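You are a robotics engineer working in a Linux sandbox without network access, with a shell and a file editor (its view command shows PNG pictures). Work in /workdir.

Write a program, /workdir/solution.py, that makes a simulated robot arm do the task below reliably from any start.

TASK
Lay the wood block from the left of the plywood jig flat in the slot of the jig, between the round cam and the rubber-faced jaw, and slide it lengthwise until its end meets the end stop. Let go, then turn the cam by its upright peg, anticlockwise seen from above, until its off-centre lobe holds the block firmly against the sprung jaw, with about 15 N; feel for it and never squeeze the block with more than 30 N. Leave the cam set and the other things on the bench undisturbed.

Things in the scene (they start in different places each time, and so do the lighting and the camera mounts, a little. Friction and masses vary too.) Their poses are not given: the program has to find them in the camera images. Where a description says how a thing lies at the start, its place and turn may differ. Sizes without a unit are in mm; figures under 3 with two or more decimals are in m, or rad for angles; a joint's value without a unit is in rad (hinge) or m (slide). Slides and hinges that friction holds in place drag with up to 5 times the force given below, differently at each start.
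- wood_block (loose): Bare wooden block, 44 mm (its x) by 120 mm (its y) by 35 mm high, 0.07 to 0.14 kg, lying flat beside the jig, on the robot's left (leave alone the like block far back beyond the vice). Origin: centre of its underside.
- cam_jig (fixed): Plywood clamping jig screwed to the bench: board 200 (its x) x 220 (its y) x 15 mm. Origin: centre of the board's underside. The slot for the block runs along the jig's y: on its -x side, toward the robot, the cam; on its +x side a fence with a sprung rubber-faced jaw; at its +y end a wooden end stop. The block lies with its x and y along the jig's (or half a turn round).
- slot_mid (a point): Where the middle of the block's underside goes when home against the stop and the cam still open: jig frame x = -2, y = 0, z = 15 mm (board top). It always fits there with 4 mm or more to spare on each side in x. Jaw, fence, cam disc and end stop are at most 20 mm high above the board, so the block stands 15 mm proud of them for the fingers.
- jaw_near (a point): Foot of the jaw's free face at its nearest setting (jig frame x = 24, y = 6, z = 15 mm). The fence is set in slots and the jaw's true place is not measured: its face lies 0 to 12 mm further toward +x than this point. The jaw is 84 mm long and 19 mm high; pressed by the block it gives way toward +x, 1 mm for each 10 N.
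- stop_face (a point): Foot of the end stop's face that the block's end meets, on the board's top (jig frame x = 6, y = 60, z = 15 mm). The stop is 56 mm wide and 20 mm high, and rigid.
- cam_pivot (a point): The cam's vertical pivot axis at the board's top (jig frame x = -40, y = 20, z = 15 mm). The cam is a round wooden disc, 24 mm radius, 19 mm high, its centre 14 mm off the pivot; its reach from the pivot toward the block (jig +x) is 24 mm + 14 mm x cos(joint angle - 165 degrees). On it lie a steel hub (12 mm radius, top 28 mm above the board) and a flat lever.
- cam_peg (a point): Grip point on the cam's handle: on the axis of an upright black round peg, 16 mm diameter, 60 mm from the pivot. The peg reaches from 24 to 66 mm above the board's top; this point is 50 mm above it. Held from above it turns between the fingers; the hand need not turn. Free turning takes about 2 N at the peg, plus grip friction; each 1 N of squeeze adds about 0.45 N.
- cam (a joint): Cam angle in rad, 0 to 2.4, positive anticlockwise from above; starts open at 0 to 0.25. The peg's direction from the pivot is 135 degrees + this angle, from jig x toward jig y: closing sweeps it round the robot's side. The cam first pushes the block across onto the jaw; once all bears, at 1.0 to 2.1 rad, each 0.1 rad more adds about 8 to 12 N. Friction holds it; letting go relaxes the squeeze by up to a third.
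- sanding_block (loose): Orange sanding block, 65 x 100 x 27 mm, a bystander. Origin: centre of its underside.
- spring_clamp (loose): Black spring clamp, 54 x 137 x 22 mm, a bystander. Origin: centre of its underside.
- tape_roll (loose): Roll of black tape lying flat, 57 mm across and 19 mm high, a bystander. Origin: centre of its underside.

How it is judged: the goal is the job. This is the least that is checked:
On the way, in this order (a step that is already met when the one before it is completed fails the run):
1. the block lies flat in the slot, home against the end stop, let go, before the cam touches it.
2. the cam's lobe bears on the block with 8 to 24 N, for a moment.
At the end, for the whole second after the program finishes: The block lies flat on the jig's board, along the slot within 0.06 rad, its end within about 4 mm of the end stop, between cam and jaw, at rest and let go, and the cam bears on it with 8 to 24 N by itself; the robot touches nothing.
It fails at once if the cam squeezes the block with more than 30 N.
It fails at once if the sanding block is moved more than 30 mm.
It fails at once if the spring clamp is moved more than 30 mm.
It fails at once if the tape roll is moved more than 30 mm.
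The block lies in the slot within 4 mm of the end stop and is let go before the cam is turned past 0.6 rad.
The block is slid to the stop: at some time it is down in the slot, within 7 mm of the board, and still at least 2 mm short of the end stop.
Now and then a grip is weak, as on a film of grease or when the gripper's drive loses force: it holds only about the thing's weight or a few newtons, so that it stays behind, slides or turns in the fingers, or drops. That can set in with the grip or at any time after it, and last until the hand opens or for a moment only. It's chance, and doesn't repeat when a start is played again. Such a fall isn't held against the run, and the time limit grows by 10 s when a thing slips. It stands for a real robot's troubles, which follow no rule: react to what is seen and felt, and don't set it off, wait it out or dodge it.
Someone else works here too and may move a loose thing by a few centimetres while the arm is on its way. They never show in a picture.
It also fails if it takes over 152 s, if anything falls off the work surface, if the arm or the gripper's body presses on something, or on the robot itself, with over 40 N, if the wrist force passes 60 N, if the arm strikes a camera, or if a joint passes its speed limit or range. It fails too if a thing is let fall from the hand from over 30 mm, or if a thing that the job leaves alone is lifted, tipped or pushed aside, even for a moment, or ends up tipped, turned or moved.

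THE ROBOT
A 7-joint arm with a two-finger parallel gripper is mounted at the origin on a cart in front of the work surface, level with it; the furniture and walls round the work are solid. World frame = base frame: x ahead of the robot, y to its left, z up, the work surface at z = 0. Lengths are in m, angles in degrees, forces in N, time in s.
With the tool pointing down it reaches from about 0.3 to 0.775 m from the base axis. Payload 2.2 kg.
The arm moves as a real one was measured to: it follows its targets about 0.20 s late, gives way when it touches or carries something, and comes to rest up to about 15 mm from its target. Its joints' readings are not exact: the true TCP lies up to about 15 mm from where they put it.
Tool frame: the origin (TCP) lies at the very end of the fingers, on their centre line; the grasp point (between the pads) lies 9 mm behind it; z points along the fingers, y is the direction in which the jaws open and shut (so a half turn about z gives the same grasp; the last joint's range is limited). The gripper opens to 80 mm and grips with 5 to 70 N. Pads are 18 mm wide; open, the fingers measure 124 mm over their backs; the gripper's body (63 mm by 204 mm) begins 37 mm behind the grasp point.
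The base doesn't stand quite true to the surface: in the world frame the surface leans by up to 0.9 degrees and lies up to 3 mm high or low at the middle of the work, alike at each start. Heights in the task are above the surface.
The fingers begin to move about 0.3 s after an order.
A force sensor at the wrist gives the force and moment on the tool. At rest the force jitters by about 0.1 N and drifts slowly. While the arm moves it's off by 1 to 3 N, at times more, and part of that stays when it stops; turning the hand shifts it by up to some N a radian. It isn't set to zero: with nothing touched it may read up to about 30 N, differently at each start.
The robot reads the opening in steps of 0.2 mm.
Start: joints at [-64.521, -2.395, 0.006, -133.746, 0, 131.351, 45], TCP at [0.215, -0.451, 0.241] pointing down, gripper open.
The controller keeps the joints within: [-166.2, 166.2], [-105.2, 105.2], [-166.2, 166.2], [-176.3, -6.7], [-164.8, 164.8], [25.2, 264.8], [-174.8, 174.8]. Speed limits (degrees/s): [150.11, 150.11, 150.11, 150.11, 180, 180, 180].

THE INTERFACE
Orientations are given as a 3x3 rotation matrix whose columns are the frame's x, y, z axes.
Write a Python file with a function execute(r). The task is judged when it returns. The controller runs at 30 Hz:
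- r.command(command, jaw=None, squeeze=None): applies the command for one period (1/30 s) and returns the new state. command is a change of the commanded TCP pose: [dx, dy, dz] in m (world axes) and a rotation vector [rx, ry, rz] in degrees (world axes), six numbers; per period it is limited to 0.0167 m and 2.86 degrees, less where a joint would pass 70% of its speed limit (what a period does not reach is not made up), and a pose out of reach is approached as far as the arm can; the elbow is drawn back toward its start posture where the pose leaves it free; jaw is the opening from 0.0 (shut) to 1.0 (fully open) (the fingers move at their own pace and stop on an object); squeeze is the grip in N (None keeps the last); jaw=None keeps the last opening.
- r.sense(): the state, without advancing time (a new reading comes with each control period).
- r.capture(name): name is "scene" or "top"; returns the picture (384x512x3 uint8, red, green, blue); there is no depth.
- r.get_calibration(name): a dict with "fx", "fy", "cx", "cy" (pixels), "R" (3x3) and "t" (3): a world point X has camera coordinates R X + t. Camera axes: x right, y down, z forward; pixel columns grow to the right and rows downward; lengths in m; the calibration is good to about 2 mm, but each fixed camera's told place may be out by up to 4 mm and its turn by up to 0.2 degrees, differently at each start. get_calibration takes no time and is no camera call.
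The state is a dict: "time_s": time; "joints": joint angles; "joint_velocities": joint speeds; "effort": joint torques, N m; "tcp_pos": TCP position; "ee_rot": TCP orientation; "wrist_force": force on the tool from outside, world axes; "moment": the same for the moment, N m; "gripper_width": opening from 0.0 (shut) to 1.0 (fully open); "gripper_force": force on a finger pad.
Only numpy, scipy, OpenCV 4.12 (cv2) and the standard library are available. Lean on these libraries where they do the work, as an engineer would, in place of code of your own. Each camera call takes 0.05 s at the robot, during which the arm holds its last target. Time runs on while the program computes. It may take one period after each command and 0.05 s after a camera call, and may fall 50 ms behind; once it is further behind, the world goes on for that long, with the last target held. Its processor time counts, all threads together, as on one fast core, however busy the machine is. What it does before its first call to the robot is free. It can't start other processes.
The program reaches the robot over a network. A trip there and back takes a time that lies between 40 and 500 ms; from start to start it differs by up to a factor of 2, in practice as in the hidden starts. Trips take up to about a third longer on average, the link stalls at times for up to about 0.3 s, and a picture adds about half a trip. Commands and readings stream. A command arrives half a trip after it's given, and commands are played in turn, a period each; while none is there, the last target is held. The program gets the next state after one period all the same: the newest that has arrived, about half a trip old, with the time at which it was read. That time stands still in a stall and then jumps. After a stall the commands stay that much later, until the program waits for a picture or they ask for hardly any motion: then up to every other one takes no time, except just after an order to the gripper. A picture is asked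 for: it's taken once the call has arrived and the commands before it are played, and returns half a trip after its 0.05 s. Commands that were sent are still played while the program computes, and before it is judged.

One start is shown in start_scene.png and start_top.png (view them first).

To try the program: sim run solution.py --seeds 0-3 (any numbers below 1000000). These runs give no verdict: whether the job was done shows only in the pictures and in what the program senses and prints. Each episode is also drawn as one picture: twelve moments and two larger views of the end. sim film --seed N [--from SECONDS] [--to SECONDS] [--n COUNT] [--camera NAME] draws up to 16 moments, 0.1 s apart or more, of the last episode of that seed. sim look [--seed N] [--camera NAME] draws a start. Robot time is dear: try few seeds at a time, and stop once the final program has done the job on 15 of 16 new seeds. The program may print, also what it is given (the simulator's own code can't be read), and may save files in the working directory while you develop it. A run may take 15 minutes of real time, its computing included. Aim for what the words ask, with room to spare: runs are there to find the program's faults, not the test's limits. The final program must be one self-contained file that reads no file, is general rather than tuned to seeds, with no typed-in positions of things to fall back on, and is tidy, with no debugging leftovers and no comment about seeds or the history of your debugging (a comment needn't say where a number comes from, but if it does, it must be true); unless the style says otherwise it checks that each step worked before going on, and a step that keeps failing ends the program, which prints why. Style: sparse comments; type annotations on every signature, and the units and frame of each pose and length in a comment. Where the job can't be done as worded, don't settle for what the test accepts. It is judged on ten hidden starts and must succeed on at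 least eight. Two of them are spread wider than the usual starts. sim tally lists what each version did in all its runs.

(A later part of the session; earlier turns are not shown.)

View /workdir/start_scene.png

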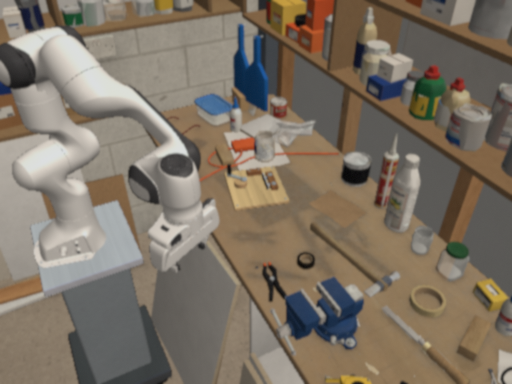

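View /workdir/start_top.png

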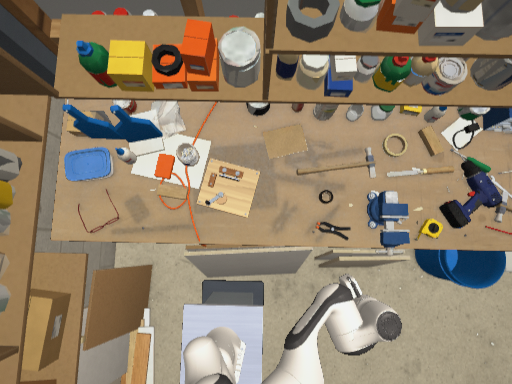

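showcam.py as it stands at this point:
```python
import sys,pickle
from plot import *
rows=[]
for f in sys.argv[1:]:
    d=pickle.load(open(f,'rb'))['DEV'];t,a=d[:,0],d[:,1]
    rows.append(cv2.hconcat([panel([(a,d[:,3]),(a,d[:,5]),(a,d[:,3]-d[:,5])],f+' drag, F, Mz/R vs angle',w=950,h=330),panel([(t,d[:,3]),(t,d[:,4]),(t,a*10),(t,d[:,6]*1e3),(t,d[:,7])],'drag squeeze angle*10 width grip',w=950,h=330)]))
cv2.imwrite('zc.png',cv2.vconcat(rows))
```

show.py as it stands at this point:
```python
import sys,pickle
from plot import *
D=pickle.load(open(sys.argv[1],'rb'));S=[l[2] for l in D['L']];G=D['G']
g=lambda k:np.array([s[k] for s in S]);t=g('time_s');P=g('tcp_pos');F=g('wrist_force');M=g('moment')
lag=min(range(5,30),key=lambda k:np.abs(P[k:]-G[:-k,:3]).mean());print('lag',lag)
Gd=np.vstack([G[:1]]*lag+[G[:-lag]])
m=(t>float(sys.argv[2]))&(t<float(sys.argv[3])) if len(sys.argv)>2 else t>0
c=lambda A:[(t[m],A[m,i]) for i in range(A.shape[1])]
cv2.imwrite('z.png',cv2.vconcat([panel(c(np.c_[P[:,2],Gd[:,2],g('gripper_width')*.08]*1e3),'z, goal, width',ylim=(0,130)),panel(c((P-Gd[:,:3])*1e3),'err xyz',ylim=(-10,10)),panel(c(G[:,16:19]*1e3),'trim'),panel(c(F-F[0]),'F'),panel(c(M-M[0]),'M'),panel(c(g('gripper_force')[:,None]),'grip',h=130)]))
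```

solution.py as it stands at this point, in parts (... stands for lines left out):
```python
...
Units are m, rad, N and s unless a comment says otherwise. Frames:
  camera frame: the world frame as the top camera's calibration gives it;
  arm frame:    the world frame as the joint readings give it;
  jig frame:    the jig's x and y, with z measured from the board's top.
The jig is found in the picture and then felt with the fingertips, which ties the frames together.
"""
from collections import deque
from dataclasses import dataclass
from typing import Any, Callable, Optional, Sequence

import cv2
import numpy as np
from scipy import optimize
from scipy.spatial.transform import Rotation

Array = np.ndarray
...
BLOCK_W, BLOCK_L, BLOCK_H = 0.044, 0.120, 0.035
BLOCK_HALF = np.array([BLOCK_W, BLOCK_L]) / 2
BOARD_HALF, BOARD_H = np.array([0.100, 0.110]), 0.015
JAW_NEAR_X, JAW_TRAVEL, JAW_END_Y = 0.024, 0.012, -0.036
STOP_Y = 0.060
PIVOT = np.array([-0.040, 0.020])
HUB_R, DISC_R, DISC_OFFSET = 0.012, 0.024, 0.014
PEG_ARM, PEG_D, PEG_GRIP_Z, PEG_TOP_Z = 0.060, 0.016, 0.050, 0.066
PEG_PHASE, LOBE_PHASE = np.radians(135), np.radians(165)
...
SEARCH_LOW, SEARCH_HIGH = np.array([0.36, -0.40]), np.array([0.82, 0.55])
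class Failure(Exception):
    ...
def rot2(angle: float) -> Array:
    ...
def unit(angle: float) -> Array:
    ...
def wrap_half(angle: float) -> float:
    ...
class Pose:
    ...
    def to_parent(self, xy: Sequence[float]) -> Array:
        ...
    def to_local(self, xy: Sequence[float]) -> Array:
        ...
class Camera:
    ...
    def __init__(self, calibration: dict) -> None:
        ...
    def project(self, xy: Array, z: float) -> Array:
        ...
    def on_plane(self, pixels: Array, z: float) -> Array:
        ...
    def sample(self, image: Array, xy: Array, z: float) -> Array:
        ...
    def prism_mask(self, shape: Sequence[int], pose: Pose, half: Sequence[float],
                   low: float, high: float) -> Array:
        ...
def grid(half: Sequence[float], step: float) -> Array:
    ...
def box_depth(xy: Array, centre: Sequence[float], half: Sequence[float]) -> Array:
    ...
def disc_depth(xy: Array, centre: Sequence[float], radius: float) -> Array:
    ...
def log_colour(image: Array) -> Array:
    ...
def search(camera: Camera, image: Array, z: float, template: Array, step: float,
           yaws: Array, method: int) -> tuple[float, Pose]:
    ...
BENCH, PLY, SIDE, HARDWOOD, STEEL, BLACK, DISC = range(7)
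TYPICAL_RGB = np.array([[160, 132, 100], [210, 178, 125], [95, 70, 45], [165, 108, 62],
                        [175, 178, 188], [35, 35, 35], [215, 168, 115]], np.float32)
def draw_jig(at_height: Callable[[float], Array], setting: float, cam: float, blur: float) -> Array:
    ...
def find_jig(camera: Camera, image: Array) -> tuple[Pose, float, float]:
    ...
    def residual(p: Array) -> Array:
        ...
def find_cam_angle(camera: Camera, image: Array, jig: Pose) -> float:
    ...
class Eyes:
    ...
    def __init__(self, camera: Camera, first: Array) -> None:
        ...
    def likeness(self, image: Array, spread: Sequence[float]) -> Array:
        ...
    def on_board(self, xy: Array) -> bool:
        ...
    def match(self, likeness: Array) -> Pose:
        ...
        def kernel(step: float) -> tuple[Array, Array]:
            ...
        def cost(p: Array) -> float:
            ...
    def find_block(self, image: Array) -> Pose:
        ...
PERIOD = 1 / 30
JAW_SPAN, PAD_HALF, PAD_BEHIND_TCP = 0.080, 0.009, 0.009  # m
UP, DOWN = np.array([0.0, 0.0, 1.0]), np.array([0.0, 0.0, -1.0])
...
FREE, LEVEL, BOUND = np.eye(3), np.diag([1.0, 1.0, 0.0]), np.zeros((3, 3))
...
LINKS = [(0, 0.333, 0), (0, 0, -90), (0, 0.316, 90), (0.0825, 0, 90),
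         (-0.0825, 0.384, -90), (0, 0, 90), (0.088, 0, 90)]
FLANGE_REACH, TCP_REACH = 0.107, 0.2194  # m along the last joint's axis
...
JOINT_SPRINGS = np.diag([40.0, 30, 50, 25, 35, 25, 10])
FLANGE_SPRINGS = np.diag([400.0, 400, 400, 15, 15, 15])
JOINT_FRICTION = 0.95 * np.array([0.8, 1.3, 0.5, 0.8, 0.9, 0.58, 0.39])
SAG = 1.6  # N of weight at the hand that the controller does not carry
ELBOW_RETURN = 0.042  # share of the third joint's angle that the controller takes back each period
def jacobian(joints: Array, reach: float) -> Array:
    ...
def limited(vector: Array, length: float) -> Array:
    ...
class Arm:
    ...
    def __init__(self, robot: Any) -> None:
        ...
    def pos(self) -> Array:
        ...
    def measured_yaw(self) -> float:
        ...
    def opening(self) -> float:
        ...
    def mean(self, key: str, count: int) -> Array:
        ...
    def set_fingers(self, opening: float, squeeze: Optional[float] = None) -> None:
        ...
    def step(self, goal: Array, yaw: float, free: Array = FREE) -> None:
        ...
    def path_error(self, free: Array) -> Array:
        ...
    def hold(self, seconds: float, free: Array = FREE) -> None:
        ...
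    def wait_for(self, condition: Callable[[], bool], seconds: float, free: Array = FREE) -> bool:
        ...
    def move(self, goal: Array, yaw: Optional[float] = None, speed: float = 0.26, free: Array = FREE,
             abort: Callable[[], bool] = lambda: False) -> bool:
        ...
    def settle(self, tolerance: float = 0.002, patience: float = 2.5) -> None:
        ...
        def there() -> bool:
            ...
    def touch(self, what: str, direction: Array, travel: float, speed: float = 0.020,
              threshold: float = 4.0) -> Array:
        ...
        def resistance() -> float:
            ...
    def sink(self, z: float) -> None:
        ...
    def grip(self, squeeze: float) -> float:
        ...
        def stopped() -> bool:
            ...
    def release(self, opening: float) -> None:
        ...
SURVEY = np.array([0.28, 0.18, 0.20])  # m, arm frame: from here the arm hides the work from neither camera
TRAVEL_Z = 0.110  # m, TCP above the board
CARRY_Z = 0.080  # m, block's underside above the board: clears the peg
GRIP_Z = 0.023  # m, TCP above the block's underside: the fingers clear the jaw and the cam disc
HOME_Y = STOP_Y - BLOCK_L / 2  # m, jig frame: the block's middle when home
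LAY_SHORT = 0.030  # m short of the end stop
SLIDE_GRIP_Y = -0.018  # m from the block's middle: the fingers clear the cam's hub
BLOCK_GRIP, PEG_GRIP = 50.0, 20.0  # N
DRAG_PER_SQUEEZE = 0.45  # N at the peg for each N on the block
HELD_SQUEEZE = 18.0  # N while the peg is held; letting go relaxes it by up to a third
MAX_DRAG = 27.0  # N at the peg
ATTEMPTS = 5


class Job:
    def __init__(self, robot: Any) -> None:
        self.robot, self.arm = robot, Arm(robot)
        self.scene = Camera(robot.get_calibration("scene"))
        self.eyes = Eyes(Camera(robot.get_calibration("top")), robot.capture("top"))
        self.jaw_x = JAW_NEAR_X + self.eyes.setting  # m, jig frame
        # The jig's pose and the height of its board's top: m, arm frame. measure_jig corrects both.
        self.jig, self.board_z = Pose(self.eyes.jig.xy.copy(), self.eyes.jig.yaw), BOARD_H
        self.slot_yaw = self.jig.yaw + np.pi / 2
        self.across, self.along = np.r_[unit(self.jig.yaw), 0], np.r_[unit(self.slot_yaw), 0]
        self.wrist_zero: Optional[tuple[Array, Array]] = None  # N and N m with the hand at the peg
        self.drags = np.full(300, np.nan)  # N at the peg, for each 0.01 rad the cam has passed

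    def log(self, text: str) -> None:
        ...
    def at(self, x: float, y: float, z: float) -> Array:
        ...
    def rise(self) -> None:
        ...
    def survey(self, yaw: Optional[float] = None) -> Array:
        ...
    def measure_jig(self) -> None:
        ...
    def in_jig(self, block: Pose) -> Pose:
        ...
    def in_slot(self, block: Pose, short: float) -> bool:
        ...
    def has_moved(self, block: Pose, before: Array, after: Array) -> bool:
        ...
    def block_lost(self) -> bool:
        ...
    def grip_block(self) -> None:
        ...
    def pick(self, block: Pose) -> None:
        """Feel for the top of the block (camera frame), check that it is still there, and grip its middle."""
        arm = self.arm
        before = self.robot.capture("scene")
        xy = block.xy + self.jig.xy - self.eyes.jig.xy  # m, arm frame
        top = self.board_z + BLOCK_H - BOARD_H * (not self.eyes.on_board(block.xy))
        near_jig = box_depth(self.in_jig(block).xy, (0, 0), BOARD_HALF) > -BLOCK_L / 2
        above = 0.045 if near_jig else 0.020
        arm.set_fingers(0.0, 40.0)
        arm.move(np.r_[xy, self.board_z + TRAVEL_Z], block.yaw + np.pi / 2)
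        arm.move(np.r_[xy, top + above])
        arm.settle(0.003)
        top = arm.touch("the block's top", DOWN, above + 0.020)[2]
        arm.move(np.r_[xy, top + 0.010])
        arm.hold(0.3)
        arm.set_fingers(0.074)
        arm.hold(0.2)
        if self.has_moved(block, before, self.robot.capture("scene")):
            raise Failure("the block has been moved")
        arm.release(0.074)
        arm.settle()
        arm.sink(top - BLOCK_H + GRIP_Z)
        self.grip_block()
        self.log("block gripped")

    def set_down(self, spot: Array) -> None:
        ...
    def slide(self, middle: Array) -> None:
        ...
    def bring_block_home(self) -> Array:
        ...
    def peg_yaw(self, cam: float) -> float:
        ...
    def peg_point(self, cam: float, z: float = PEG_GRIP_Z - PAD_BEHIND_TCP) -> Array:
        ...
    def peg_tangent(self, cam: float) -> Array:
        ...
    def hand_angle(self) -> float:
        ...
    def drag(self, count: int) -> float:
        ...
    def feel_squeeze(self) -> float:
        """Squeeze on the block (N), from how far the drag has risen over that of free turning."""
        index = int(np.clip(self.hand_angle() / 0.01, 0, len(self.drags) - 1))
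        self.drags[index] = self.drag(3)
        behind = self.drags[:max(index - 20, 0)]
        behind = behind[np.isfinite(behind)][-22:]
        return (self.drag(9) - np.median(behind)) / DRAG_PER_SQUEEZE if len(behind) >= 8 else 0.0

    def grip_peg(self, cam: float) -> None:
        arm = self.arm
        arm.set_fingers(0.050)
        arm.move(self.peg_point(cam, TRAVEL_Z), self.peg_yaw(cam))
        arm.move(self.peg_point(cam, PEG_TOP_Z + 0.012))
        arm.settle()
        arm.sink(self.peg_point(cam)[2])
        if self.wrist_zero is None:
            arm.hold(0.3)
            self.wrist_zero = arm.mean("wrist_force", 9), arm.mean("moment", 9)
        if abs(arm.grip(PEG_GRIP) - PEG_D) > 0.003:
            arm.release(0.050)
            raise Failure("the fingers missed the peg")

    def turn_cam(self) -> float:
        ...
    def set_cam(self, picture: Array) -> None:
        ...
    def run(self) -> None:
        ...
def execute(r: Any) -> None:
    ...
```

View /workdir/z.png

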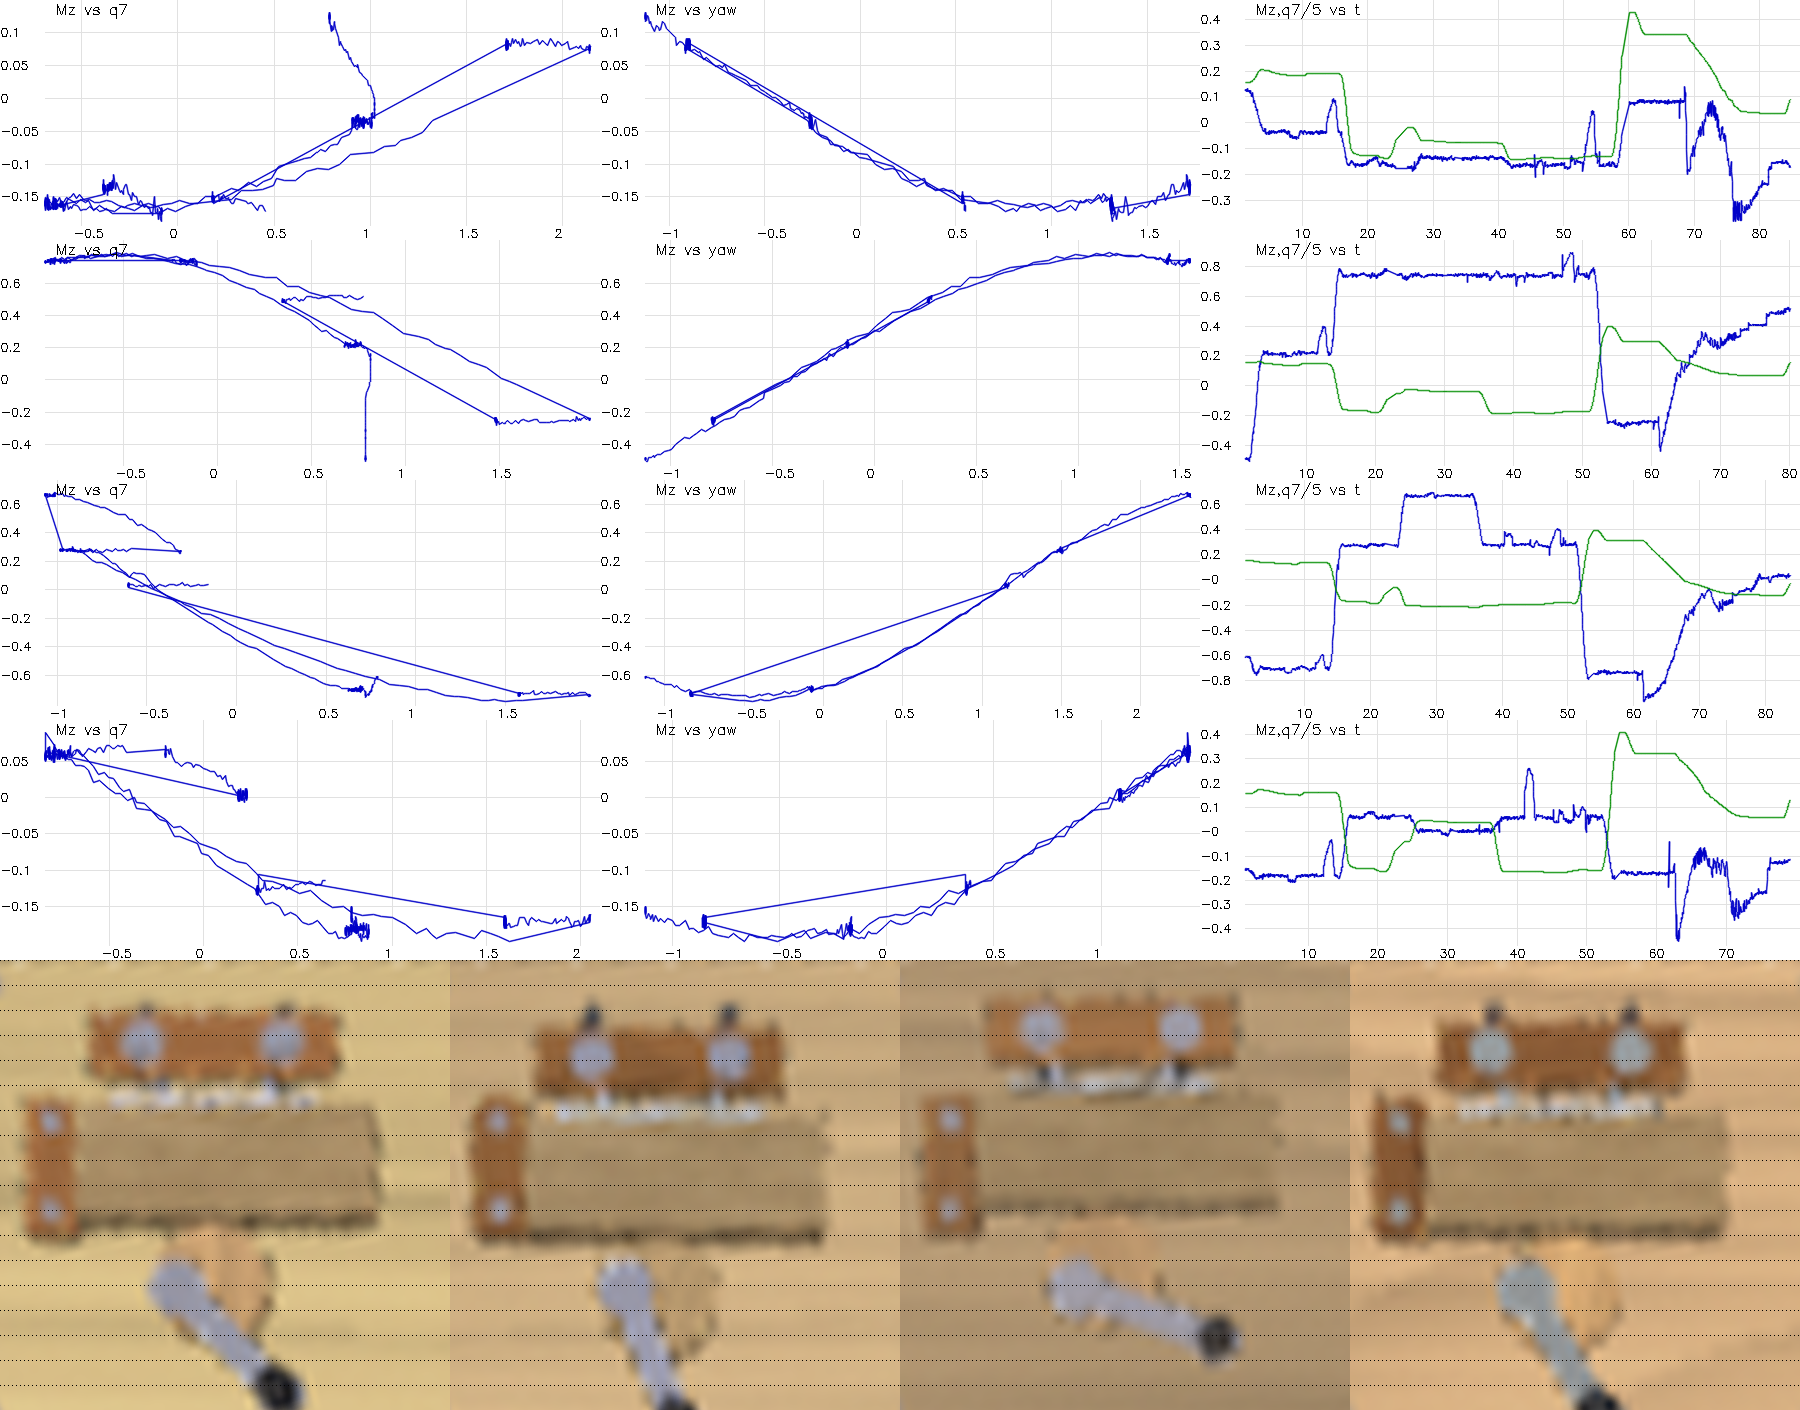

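```bash
cd /workdir; python3 - <<'E'
s=open('p2.py').read()
def R(a,b):
    global s
    assert s.count(a)==1,a
    s=s.replace(a,b)
R("        xy = block.xy + self.jig.xy - self.eyes.jig.xy  # m, arm frame\n",
"""        # The offset felt at the jig is mostly the arm's own, so it swings round with the base joint.
        swing = np.arctan2(*block.xy[::-1]) - np.arctan2(*self.eyes.jig.xy[::-1])
        xy = block.xy + rot2(swing) @ (self.jig.xy - self.eyes.jig.xy)  # m, arm frame
""")
R("""        self.wrist_zero: Optional[tuple[Array, Array]] = None  # N and N m with the hand at the peg
""","""        # Cam angle (rad) at which, by the picture, block and jaw begin to bear.
        self.bearing = LOBE_PHASE - np.arccos((self.jaw_x - BLOCK_W - PIVOT[0] - DISC_R) / DISC_OFFSET)
        self.wrist_zero = np.zeros(3), np.zeros(3)  # N and N m, just before the peg is gripped
        self.wanted = self.ahead = 0.0  # rad, see crank
""")
R("ATTEMPTS = 5\n","FEEL_SPAN = 0.50  # rad before the expected bearing from which the cam is turned by feel\nATTEMPTS = 5\n")
a=s.index("    def grip_peg");b=s.index("    def run(")
s=s[:a]+'''    def reach_peg(self, cam: float, yaw: float) -> None:
        arm = self.arm
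        arm.set_fingers(0.050)
        arm.move(self.peg_point(cam, TRAVEL_Z), yaw)
        arm.move(self.peg_point(cam, PEG_TOP_Z + 0.012))
        arm.settle()
        arm.sink(self.peg_point(cam)[2])

    @contextmanager
    def holding_peg(self) -> Iterator[None]:
        """Zero the wrist and grip the peg; afterwards ease off and let go."""
        arm = self.arm
        arm.hold(0.3)
        self.wrist_zero = arm.mean("wrist_force", 9), arm.mean("moment", 9)
        try:
            if abs(arm.grip(PEG_GRIP) - PEG_D) > 0.003:
                raise Failure("the fingers missed the peg")
            self.wanted = self.ahead = self.hand_angle()
            yield
        finally:
            arm.push = np.zeros(3)
            arm.hold(0.2, BOUND)
            arm.move(np.r_[arm.pos[:2], arm.goal[2]], free=BOUND)
            arm.release(max(0.050, arm.opening))

    def crank(self, rate: float, turn_hand: bool) -> None:
        """One period of turning (rad/s). The goal stays just `ahead` of the peg; the rest of `wanted` is force."""
        arm, angle = self.arm, self.hand_angle()
        if abs(arm.opening - PEG_D) > 0.003:
            raise Failure("the peg slipped in the fingers")
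        if angle > 2.35 or self.wanted > angle + 1.1:
            raise Failure(f"the cam stands at {angle:.2f} rad without bearing as it should")
        if rate:
            self.wanted += rate * PERIOD
            self.ahead = max(self.ahead, min(self.wanted, angle + 0.7 * rate + 0.02))
            arm.push = 30.0 * (self.wanted - self.ahead) * self.peg_tangent(self.ahead)
        arm.step(self.peg_point(self.ahead), self.peg_yaw(self.ahead) if turn_hand else arm.yaw, BOUND)

    def swing_cam(self, end: float) -> None:
        """Turn the free cam to about an angle (rad), the hand turning with it."""
        with self.holding_peg():
            while self.hand_angle() < end - 0.15:
                if np.linalg.norm(self.arm.mean("wrist_force", 6) - self.wrist_zero[0]) > 20.0:
                    raise Failure("the cam does not turn freely")
                self.crank(0.25, True)

    def tighten_cam(self) -> float:
        """Turn on until the squeeze is felt; the angle (rad) reached. Turning the hand would shift the wrist's zero."""
        with self.holding_peg():
            rate, resting = 0.0, 0
            while True:
                angle, squeeze = self.hand_angle(), self.feel_squeeze()
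                if self.drag(9) > MAX_DRAG:
                    raise Failure("the cam turns too stiffly")
                if resting == 1 and squeeze > HELD_SQUEEZE - 1.5:
                    self.log(f"cam at {angle:.2f} rad, squeezing with about {squeeze:.1f} N")
                    return angle
                if resting:
                    resting -= 1
                elif squeeze > HELD_SQUEEZE - 30 * rate - 0.3:  # the squeeze still grows while the link catches up
                    resting = 36
                else:
                    rate = 0.16 if angle < self.bearing - 0.40 else 0.09 if squeeze < 11 else 0.05
                self.crank(0.0 if resting else rate, False)

    def set_cam(self, picture: Array) -> None:
        feel_from, feel_yaw = self.bearing - FEEL_SPAN, self.peg_yaw(self.bearing - 0.05)
        cam = find_cam_angle(self.eyes.camera, picture, self.eyes.jig)
        for _ in range(ATTEMPTS):
            reached = None
            try:
                if cam < feel_from - 0.15:
                    self.reach_peg(cam, self.peg_yaw(cam))
                    self.swing_cam(feel_from)
                    self.arm.move(self.peg_point(self.hand_angle()), feel_yaw)
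                    self.arm.hold(0.6)
                else:
                    self.reach_peg(cam, feel_yaw)
                reached = self.tighten_cam()
            except Failure as trouble:
                self.log(f"{trouble}; looking again")
            picture = self.survey()
            if not self.in_slot(self.eyes.find_block(picture), 0.007):
                raise Failure("the block is no longer seen at the end stop")
            cam = find_cam_angle(self.eyes.camera, picture, self.eyes.jig)
            if reached is not None and cam > reached - 0.08:
                self.log(f"done: block seen home, cam seen at {cam:.2f} rad")
                return
        raise Failure("the cam could not be set")

'''+s[b:]
open('p2.py','w').write(s)
s=open('p1.py').read()
R("from dataclasses","from contextlib import contextmanager\nfrom dataclasses");R("Callable, Optional","Callable, Iterator, Optional")
open('p1.py','w').write(s)
E
mv data/run_* old/; cat p1.py p2.py > solution.py; cat solution.py wrap.py > dev.py; sim run dev.py --seeds 5-8; python3 showcam.py $(ls -tr data/run_*)
```

View /workdir/zc.png

```text
seed 5: ran (103.07 s, 0.91 s of it while the program computed)
  peaks (forces smoothed over 0.04 s; joint_speed as a share of its limit): {'wrist_N': 15.61, 'joint_speed': 0.57}
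  printed:
      18.7 s  jig felt [ 6.7 -9.1  7.1] mm from where it was seen
          [seen [-142.7  447.6] 0.111 setting 0.0]
      33.8 s  block gripped
      42.6 s  block laid in the slot
      50.5 s  the end stop was not felt; looking again
          [seen [  1.2 -29.7] 0.08 setting 0.0]
      66.5 s  end stop felt +0.5 mm from where it was expected
          [seen [ 0.2 -2.3] 0.015 setting 0.0]
      96.8 s  cam at 1.09 rad, squeezing with about 18.2 N
          [seen [ 2.1 -2.5] 0.069 setting 0.0]
     100.8 s  done: block seen home, cam seen at 1.09 rad
    data/run_67439874.pkl
seed 6: ran (90.25 s, 0.75 s of it while the program computed)
  peaks (forces smoothed over 0.04 s; joint_speed as a share of its limit): {'wrist_N': 17.25, 'joint_speed': 0.54}
  printed:
      19.2 s  jig felt [ 7.7 -7.2  5.3] mm from where it was seen
          [seen [-71.7 325.7] 0.817 setting 10.6]
      34.0 s  block gripped
      42.1 s  block laid in the slot
      50.2 s  end stop felt -0.9 mm from where it was expected
          [seen [ 9.3 -2.6] 0.044 setting 10.6]
      84.1 s  cam at 1.93 rad, squeezing with about 18.7 N
          [seen [12.8 -2.2] 0.023 setting 10.6]
      88.1 s  done: block seen home, cam seen at 1.95 rad
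    data/run_66610469.pkl
seed 7: ran (90.82 s, 0.81 s of it while the program computed)
  peaks (forces smoothed over 0.04 s; joint_speed as a share of its limit): {'wrist_N': 19.18, 'joint_speed': 0.56}
  printed:
      19.5 s  jig felt [ 8.8 -8.5  7. ] mm from where it was seen
          [seen [-143.2  354.7] -0.317 setting 1.8]
      34.5 s  block gripped
      42.9 s  block laid in the slot
      51.0 s  end stop felt +0.6 mm from where it was expected
          [seen [ 0.9 -1.9] 0.034 setting 1.8]
      84.5 s  cam at 1.27 rad, squeezing with about 18.0 N
          [seen [ 3.6 -1.7] 0.048 setting 1.8]
      88.4 s  done: block seen home, cam seen at 1.29 rad
    data/run_68923395.pkl
seed 8: ran (141.67 s, 1.15 s of it while the program computed)
  peaks (forces smoothed over 0.04 s; joint_speed as a share of its limit): {'wrist_N': 18.6, 'joint_speed': 0.54}; upsets: ['wood_block was moved 16 mm at 27.3 s']
  printed:
      20.9 s  jig felt [ 9.  -5.   7.1] mm from where it was seen
          [seen [ 51.3 370.5] -0.066 setting 8.5]
      32.6 s  the block has been moved; looking again
          [seen [ 63.2 384.2] -0.071 setting 8.5]
      49.4 s  block gripped
      50.4 s  the block slipped out of the fingers; looking again
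          [seen [ 64.9 384. ] -0.054 setting 8.5]
      65.8 s  block gripped
      66.8 s  the block slipped out of the fingers; looking again
          [seen [ 66.5 383.7] -0.042 setting 8.5]
      82.0 s  block gripped
      91.8 s  block laid in the slot
     100.4 s  end stop felt +3.6 mm from where it was expected
          [seen [ 9.4 -2.3] 0.014 setting 8.5]
     135.0 s  cam at 1.80 rad, squeezing with about 18.1 N
          [seen [11.7 -2. ] 0.025 setting 8.5]
     139.1 s  done: block seen home, cam seen at 1.81 rad
    data/run_69052612.pkl
seed 5 drawn, picture: /workdir/pics/film_21_5.png
seed 6 drawn, picture: /workdir/pics/film_21_6.png
seed 7 drawn, picture: /workdir/pics/film_21_7.png
seed 8 drawn, picture: /workdir/pics/film_21_8.png
4 run
```

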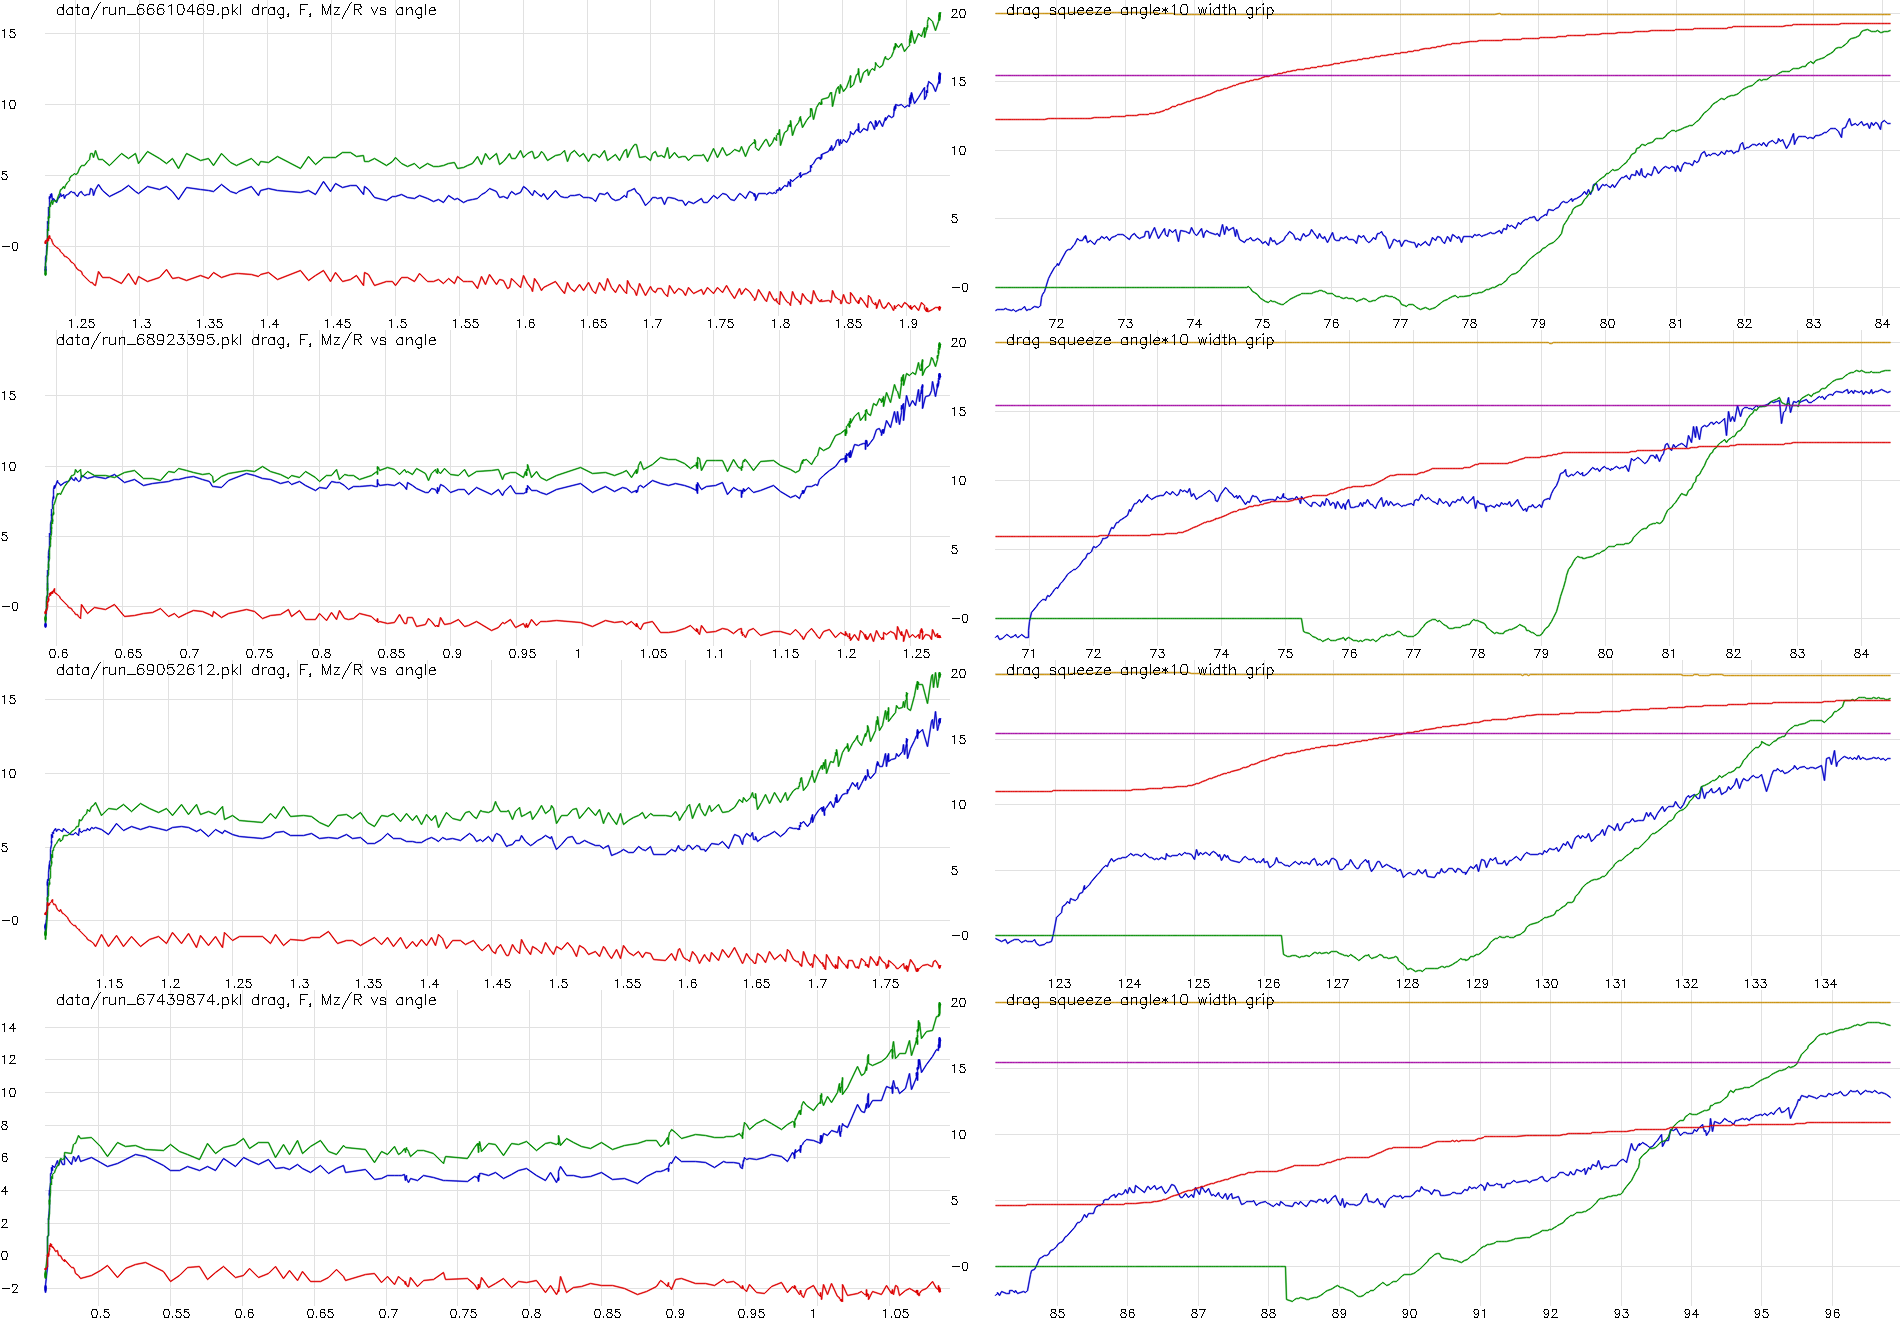

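```bash
cd /workdir; python3 show.py data/run_67439874.pkl 40 68; cp z.png z5.png; python3 show.py data/run_69052612.pkl 42 102; python3 - <<'E'
import pickle
for f,a,b in (('69052612',48.8,51),('69052612',65.3,67.2),('67439874',44,50)):
  print(f)
  for c,k,s in pickle.load(open(f'data/run_{f}.pkl','rb'))['L'][::5]:
    if a<s['time_s']<b: print(round(s['time_s'],2),(s['tcp_pos']*1e3).round(1),round(s['gripper_width']*80,1),round(s['gripper_force'],1),s['wrist_force'].round(1))
E
sim tally
```

View /workdir/z.png

```text
lag 18
lag 22
69052612
48.88 [609.6 360.7  32.5] 73.2 0.0 [ 0.5  1.8 12.3]
49.02 [609.7 360.7  32.7] 61.7 0.0 [ 0.8  1.6 12.3]
49.16 [609.7 360.7  32.7] 48.5 0.0 [ 0.8  2.1 12.3]
49.33 [609.7 360.8  32.7] 44.4 49.8 [ 0.6  2.1 11.7]
49.55 [610.3 361.1  33.3] 44.6 3.7 [ 0.8  2.3 12.1]
49.71 [610.3 361.1  33.3] 44.6 3.7 [ 0.9  2.3 12.2]
49.88 [610.3 361.1  33.3] 44.6 3.7 [ 0.9  2.3 12.2]
50.03 [610.3 361.1  33.3] 44.6 3.7 [ 0.9  2.2 12.5]
50.16 [610.5 361.3  34.5] 44.6 3.7 [ 0.6  2.2 11.4]
50.39 [612.3 362.5  54.2] 29.4 0.0 [ 1.2  2.2 12.6]
50.54 [614.  363.5  77. ] 3.3 0.0 [ 0.7  2.9 11.9]
50.72 [614.6 363.8 104.1] 0.4 0.0 [ 0.3  3.1 13. ]
50.84 [614.2 363.5 119.3] 0.4 0.0 [ 2.3  2.3 13.9]
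69052612
65.4 [611.3 360.   31.9] 56.0 0.0 [ 0.9  2.  12.8]
65.54 [611.3 360.1  31.9] 44.4 49.8 [ 0.9  2.1 12.2]
65.76 [611.7 360.2  32.2] 44.6 8.9 [ 1.5  1.8 12.9]
65.91 [611.7 360.2  32.3] 44.6 3.5 [ 1.3  2.  12.8]
66.04 [611.7 360.2  32.2] 44.6 3.5 [ 1.3  1.9 12.9]
66.22 [611.7 360.2  32.2] 44.6 3.5 [ 1.3  1.8 12.7]
66.42 [611.7 360.3  32.3] 44.6 3.5 [ 1.5  1.8 12.5]
66.56 [612.3 360.6  35.3] 44.6 3.5 [ 0.9  2.4 11.6]
66.75 [614.  361.6  53.6] 31.1 0.0 [ 0.5  1.5 11.4]
66.89 [615.9 362.7  77.2] 4.7 0.0 [ 2.   1.5 11.8]
67.09 [616.9 363.2 110.9] 0.4 0.0 [ 0.8  1.4 12.1]
67439874
44.08 [ 636.1 -167.6   45.4] 66.0 0.0 [  3.6 -18.5  -3.4]
44.18 [ 636.2 -167.6   45.4] 66.0 0.0 [  3.3 -18.7  -3.4]
44.38 [ 636.8 -167.6   45.1] 66.0 0.0 [  3.6 -18.7  -3.4]
44.56 [ 637.  -167.6   45. ] 52.9 0.0 [  3.5 -18.6  -3.3]
44.73 [ 637.  -167.6   45. ] 44.4 49.9 [  3.3 -18.5  -3.3]
44.91 [ 637.5 -167.6   45.5] 44.6 3.6 [  3.4 -18.6  -3.4]
45.08 [ 637.5 -167.6   45.4] 44.6 3.2 [  3.2 -18.5  -3.2]
45.24 [ 637.5 -167.6   45.4] 44.6 3.2 [  3.4 -18.5  -3.2]
45.41 [ 637.5 -167.6   45.4] 44.6 3.2 [  3.2 -18.7  -3.1]
45.55 [ 637.6 -167.6   45.4] 44.6 3.2 [  2.8 -18.4  -3.2]
45.72 [ 637.7 -167.5   45.3] 44.6 3.2 [  2.9 -18.6  -3. ]
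45.88 [ 637.7 -167.5   45.2] 44.6 3.2 [  3.  -18.8  -3.5]
46.07 [ 637.8 -166.9   45.2] 44.6 3.2 [  2.5 -18.7  -3.4]
46.2 [ 638.3 -165.1   45.2] 44.6 3.2 [  3.1 -18.8  -3.4]
46.4 [ 639.  -161.2   45. ] 44.6 3.2 [  2.7 -18.9  -3.2]
46.57 [ 639.5 -158.    44.7] 44.6 3.2 [  3.5 -18.6  -3.3]
46.71 [ 639.9 -155.5   44.6] 44.6 3.2 [  3.1 -18.8  -3.8]
46.9 [ 640.3 -152.2   44.7] 44.6 3.2 [  3.6 -18.8  -3.4]
47.08 [ 640.8 -149.1   44.8] 44.6 3.2 [  3.  -18.9  -3.4]
47.24 [ 641.2 -146.1   44.8] 44.6 3.2 [  2.8 -18.6  -3.8]
47.41 [ 641.7 -143.2   44.8] 44.6 3.2 [  3.3 -18.2  -3.9]
47.54 [ 642.  -140.8   44.9] 44.6 3.2 [  3.3 -18.2  -3.2]
47.73 [ 642.5 -137.4   44.9] 44.6 3.2 [  3.5 -18.8  -3.5]
47.9 [ 643.  -134.4   44.9] 44.6 3.2 [  3.2 -18.5  -3.5]
48.06 [ 643.4 -131.6   44.9] 44.6 3.2 [  3.8 -18.6  -3.4]
48.23 [ 643.8 -128.6   45. ] 44.6 3.2 [  3.5 -18.8  -3.4]
48.4 [ 644.3 -125.5   45. ] 44.6 3.2 [  3.2 -19.   -3.6]
48.58 [ 644.7 -122.4   45. ] 44.6 3.2 [  2.7 -19.1  -3.2]
48.73 [ 645.1 -119.7   45. ] 44.6 3.2 [  3.3 -19.   -3.4]
48.91 [ 645.6 -116.5   45.1] 44.6 3.2 [  2.9 -19.6  -3.5]
49.08 [ 646.  -113.6   45.2] 44.6 3.5 [  3.  -18.9  -2.6]
49.24 [ 646.5 -111.6   46.1] 44.6 3.2 [  3.4 -19.1  -2.9]
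49.41 [ 646.5 -111.    46.5] 44.6 3.2 [  3.4 -19.1  -2.8]
49.58 [ 646.5 -111.    46.5] 44.6 3.2 [  3.4 -19.1  -3.1]
49.73 [ 646.5 -111.    46.5] 44.6 3.2 [  3.3 -19.1  -3.1]
49.85 [ 646.5 -111.    46.5] 44.6 3.2 [  3.1 -18.9  -2.7]
version 1, explore.py: 1 runs, on seeds 0; peak wrist force 1 N, highest fall 0 mm, largest shift of a thing to be left alone 0 mm
version 2, grab.py: 8 runs, on seeds 1-8; peak wrist force 0 N, highest fall 0 mm, largest shift of a thing to be left alone 0 mm
version 3, dev.py: 1 runs, on seeds 1; peak wrist force 13 N, highest fall 0 mm, largest shift of a thing to be left alone 0 mm
version 4, dev.py: 2 runs, on seeds 1-2; peak wrist force 18 N, highest fall 0 mm, largest shift of a thing to be left alone 0 mm
version 5, dev2.py: 1 runs, on seeds 3; peak wrist force 17 N, highest fall 0 mm, largest shift of a thing to be left alone 0 mm
version 6, dev.py: 4 runs, on seeds 4-7; peak wrist force 18 N, highest fall 0 mm, largest shift of a thing to be left alone 0 mm
version 7, dev.py: 4 runs, on seeds 5-8; peak wrist force 19 N, highest fall 2 mm, largest shift of a thing to be left alone 0 mm
The program as it stands hasn't run.
```

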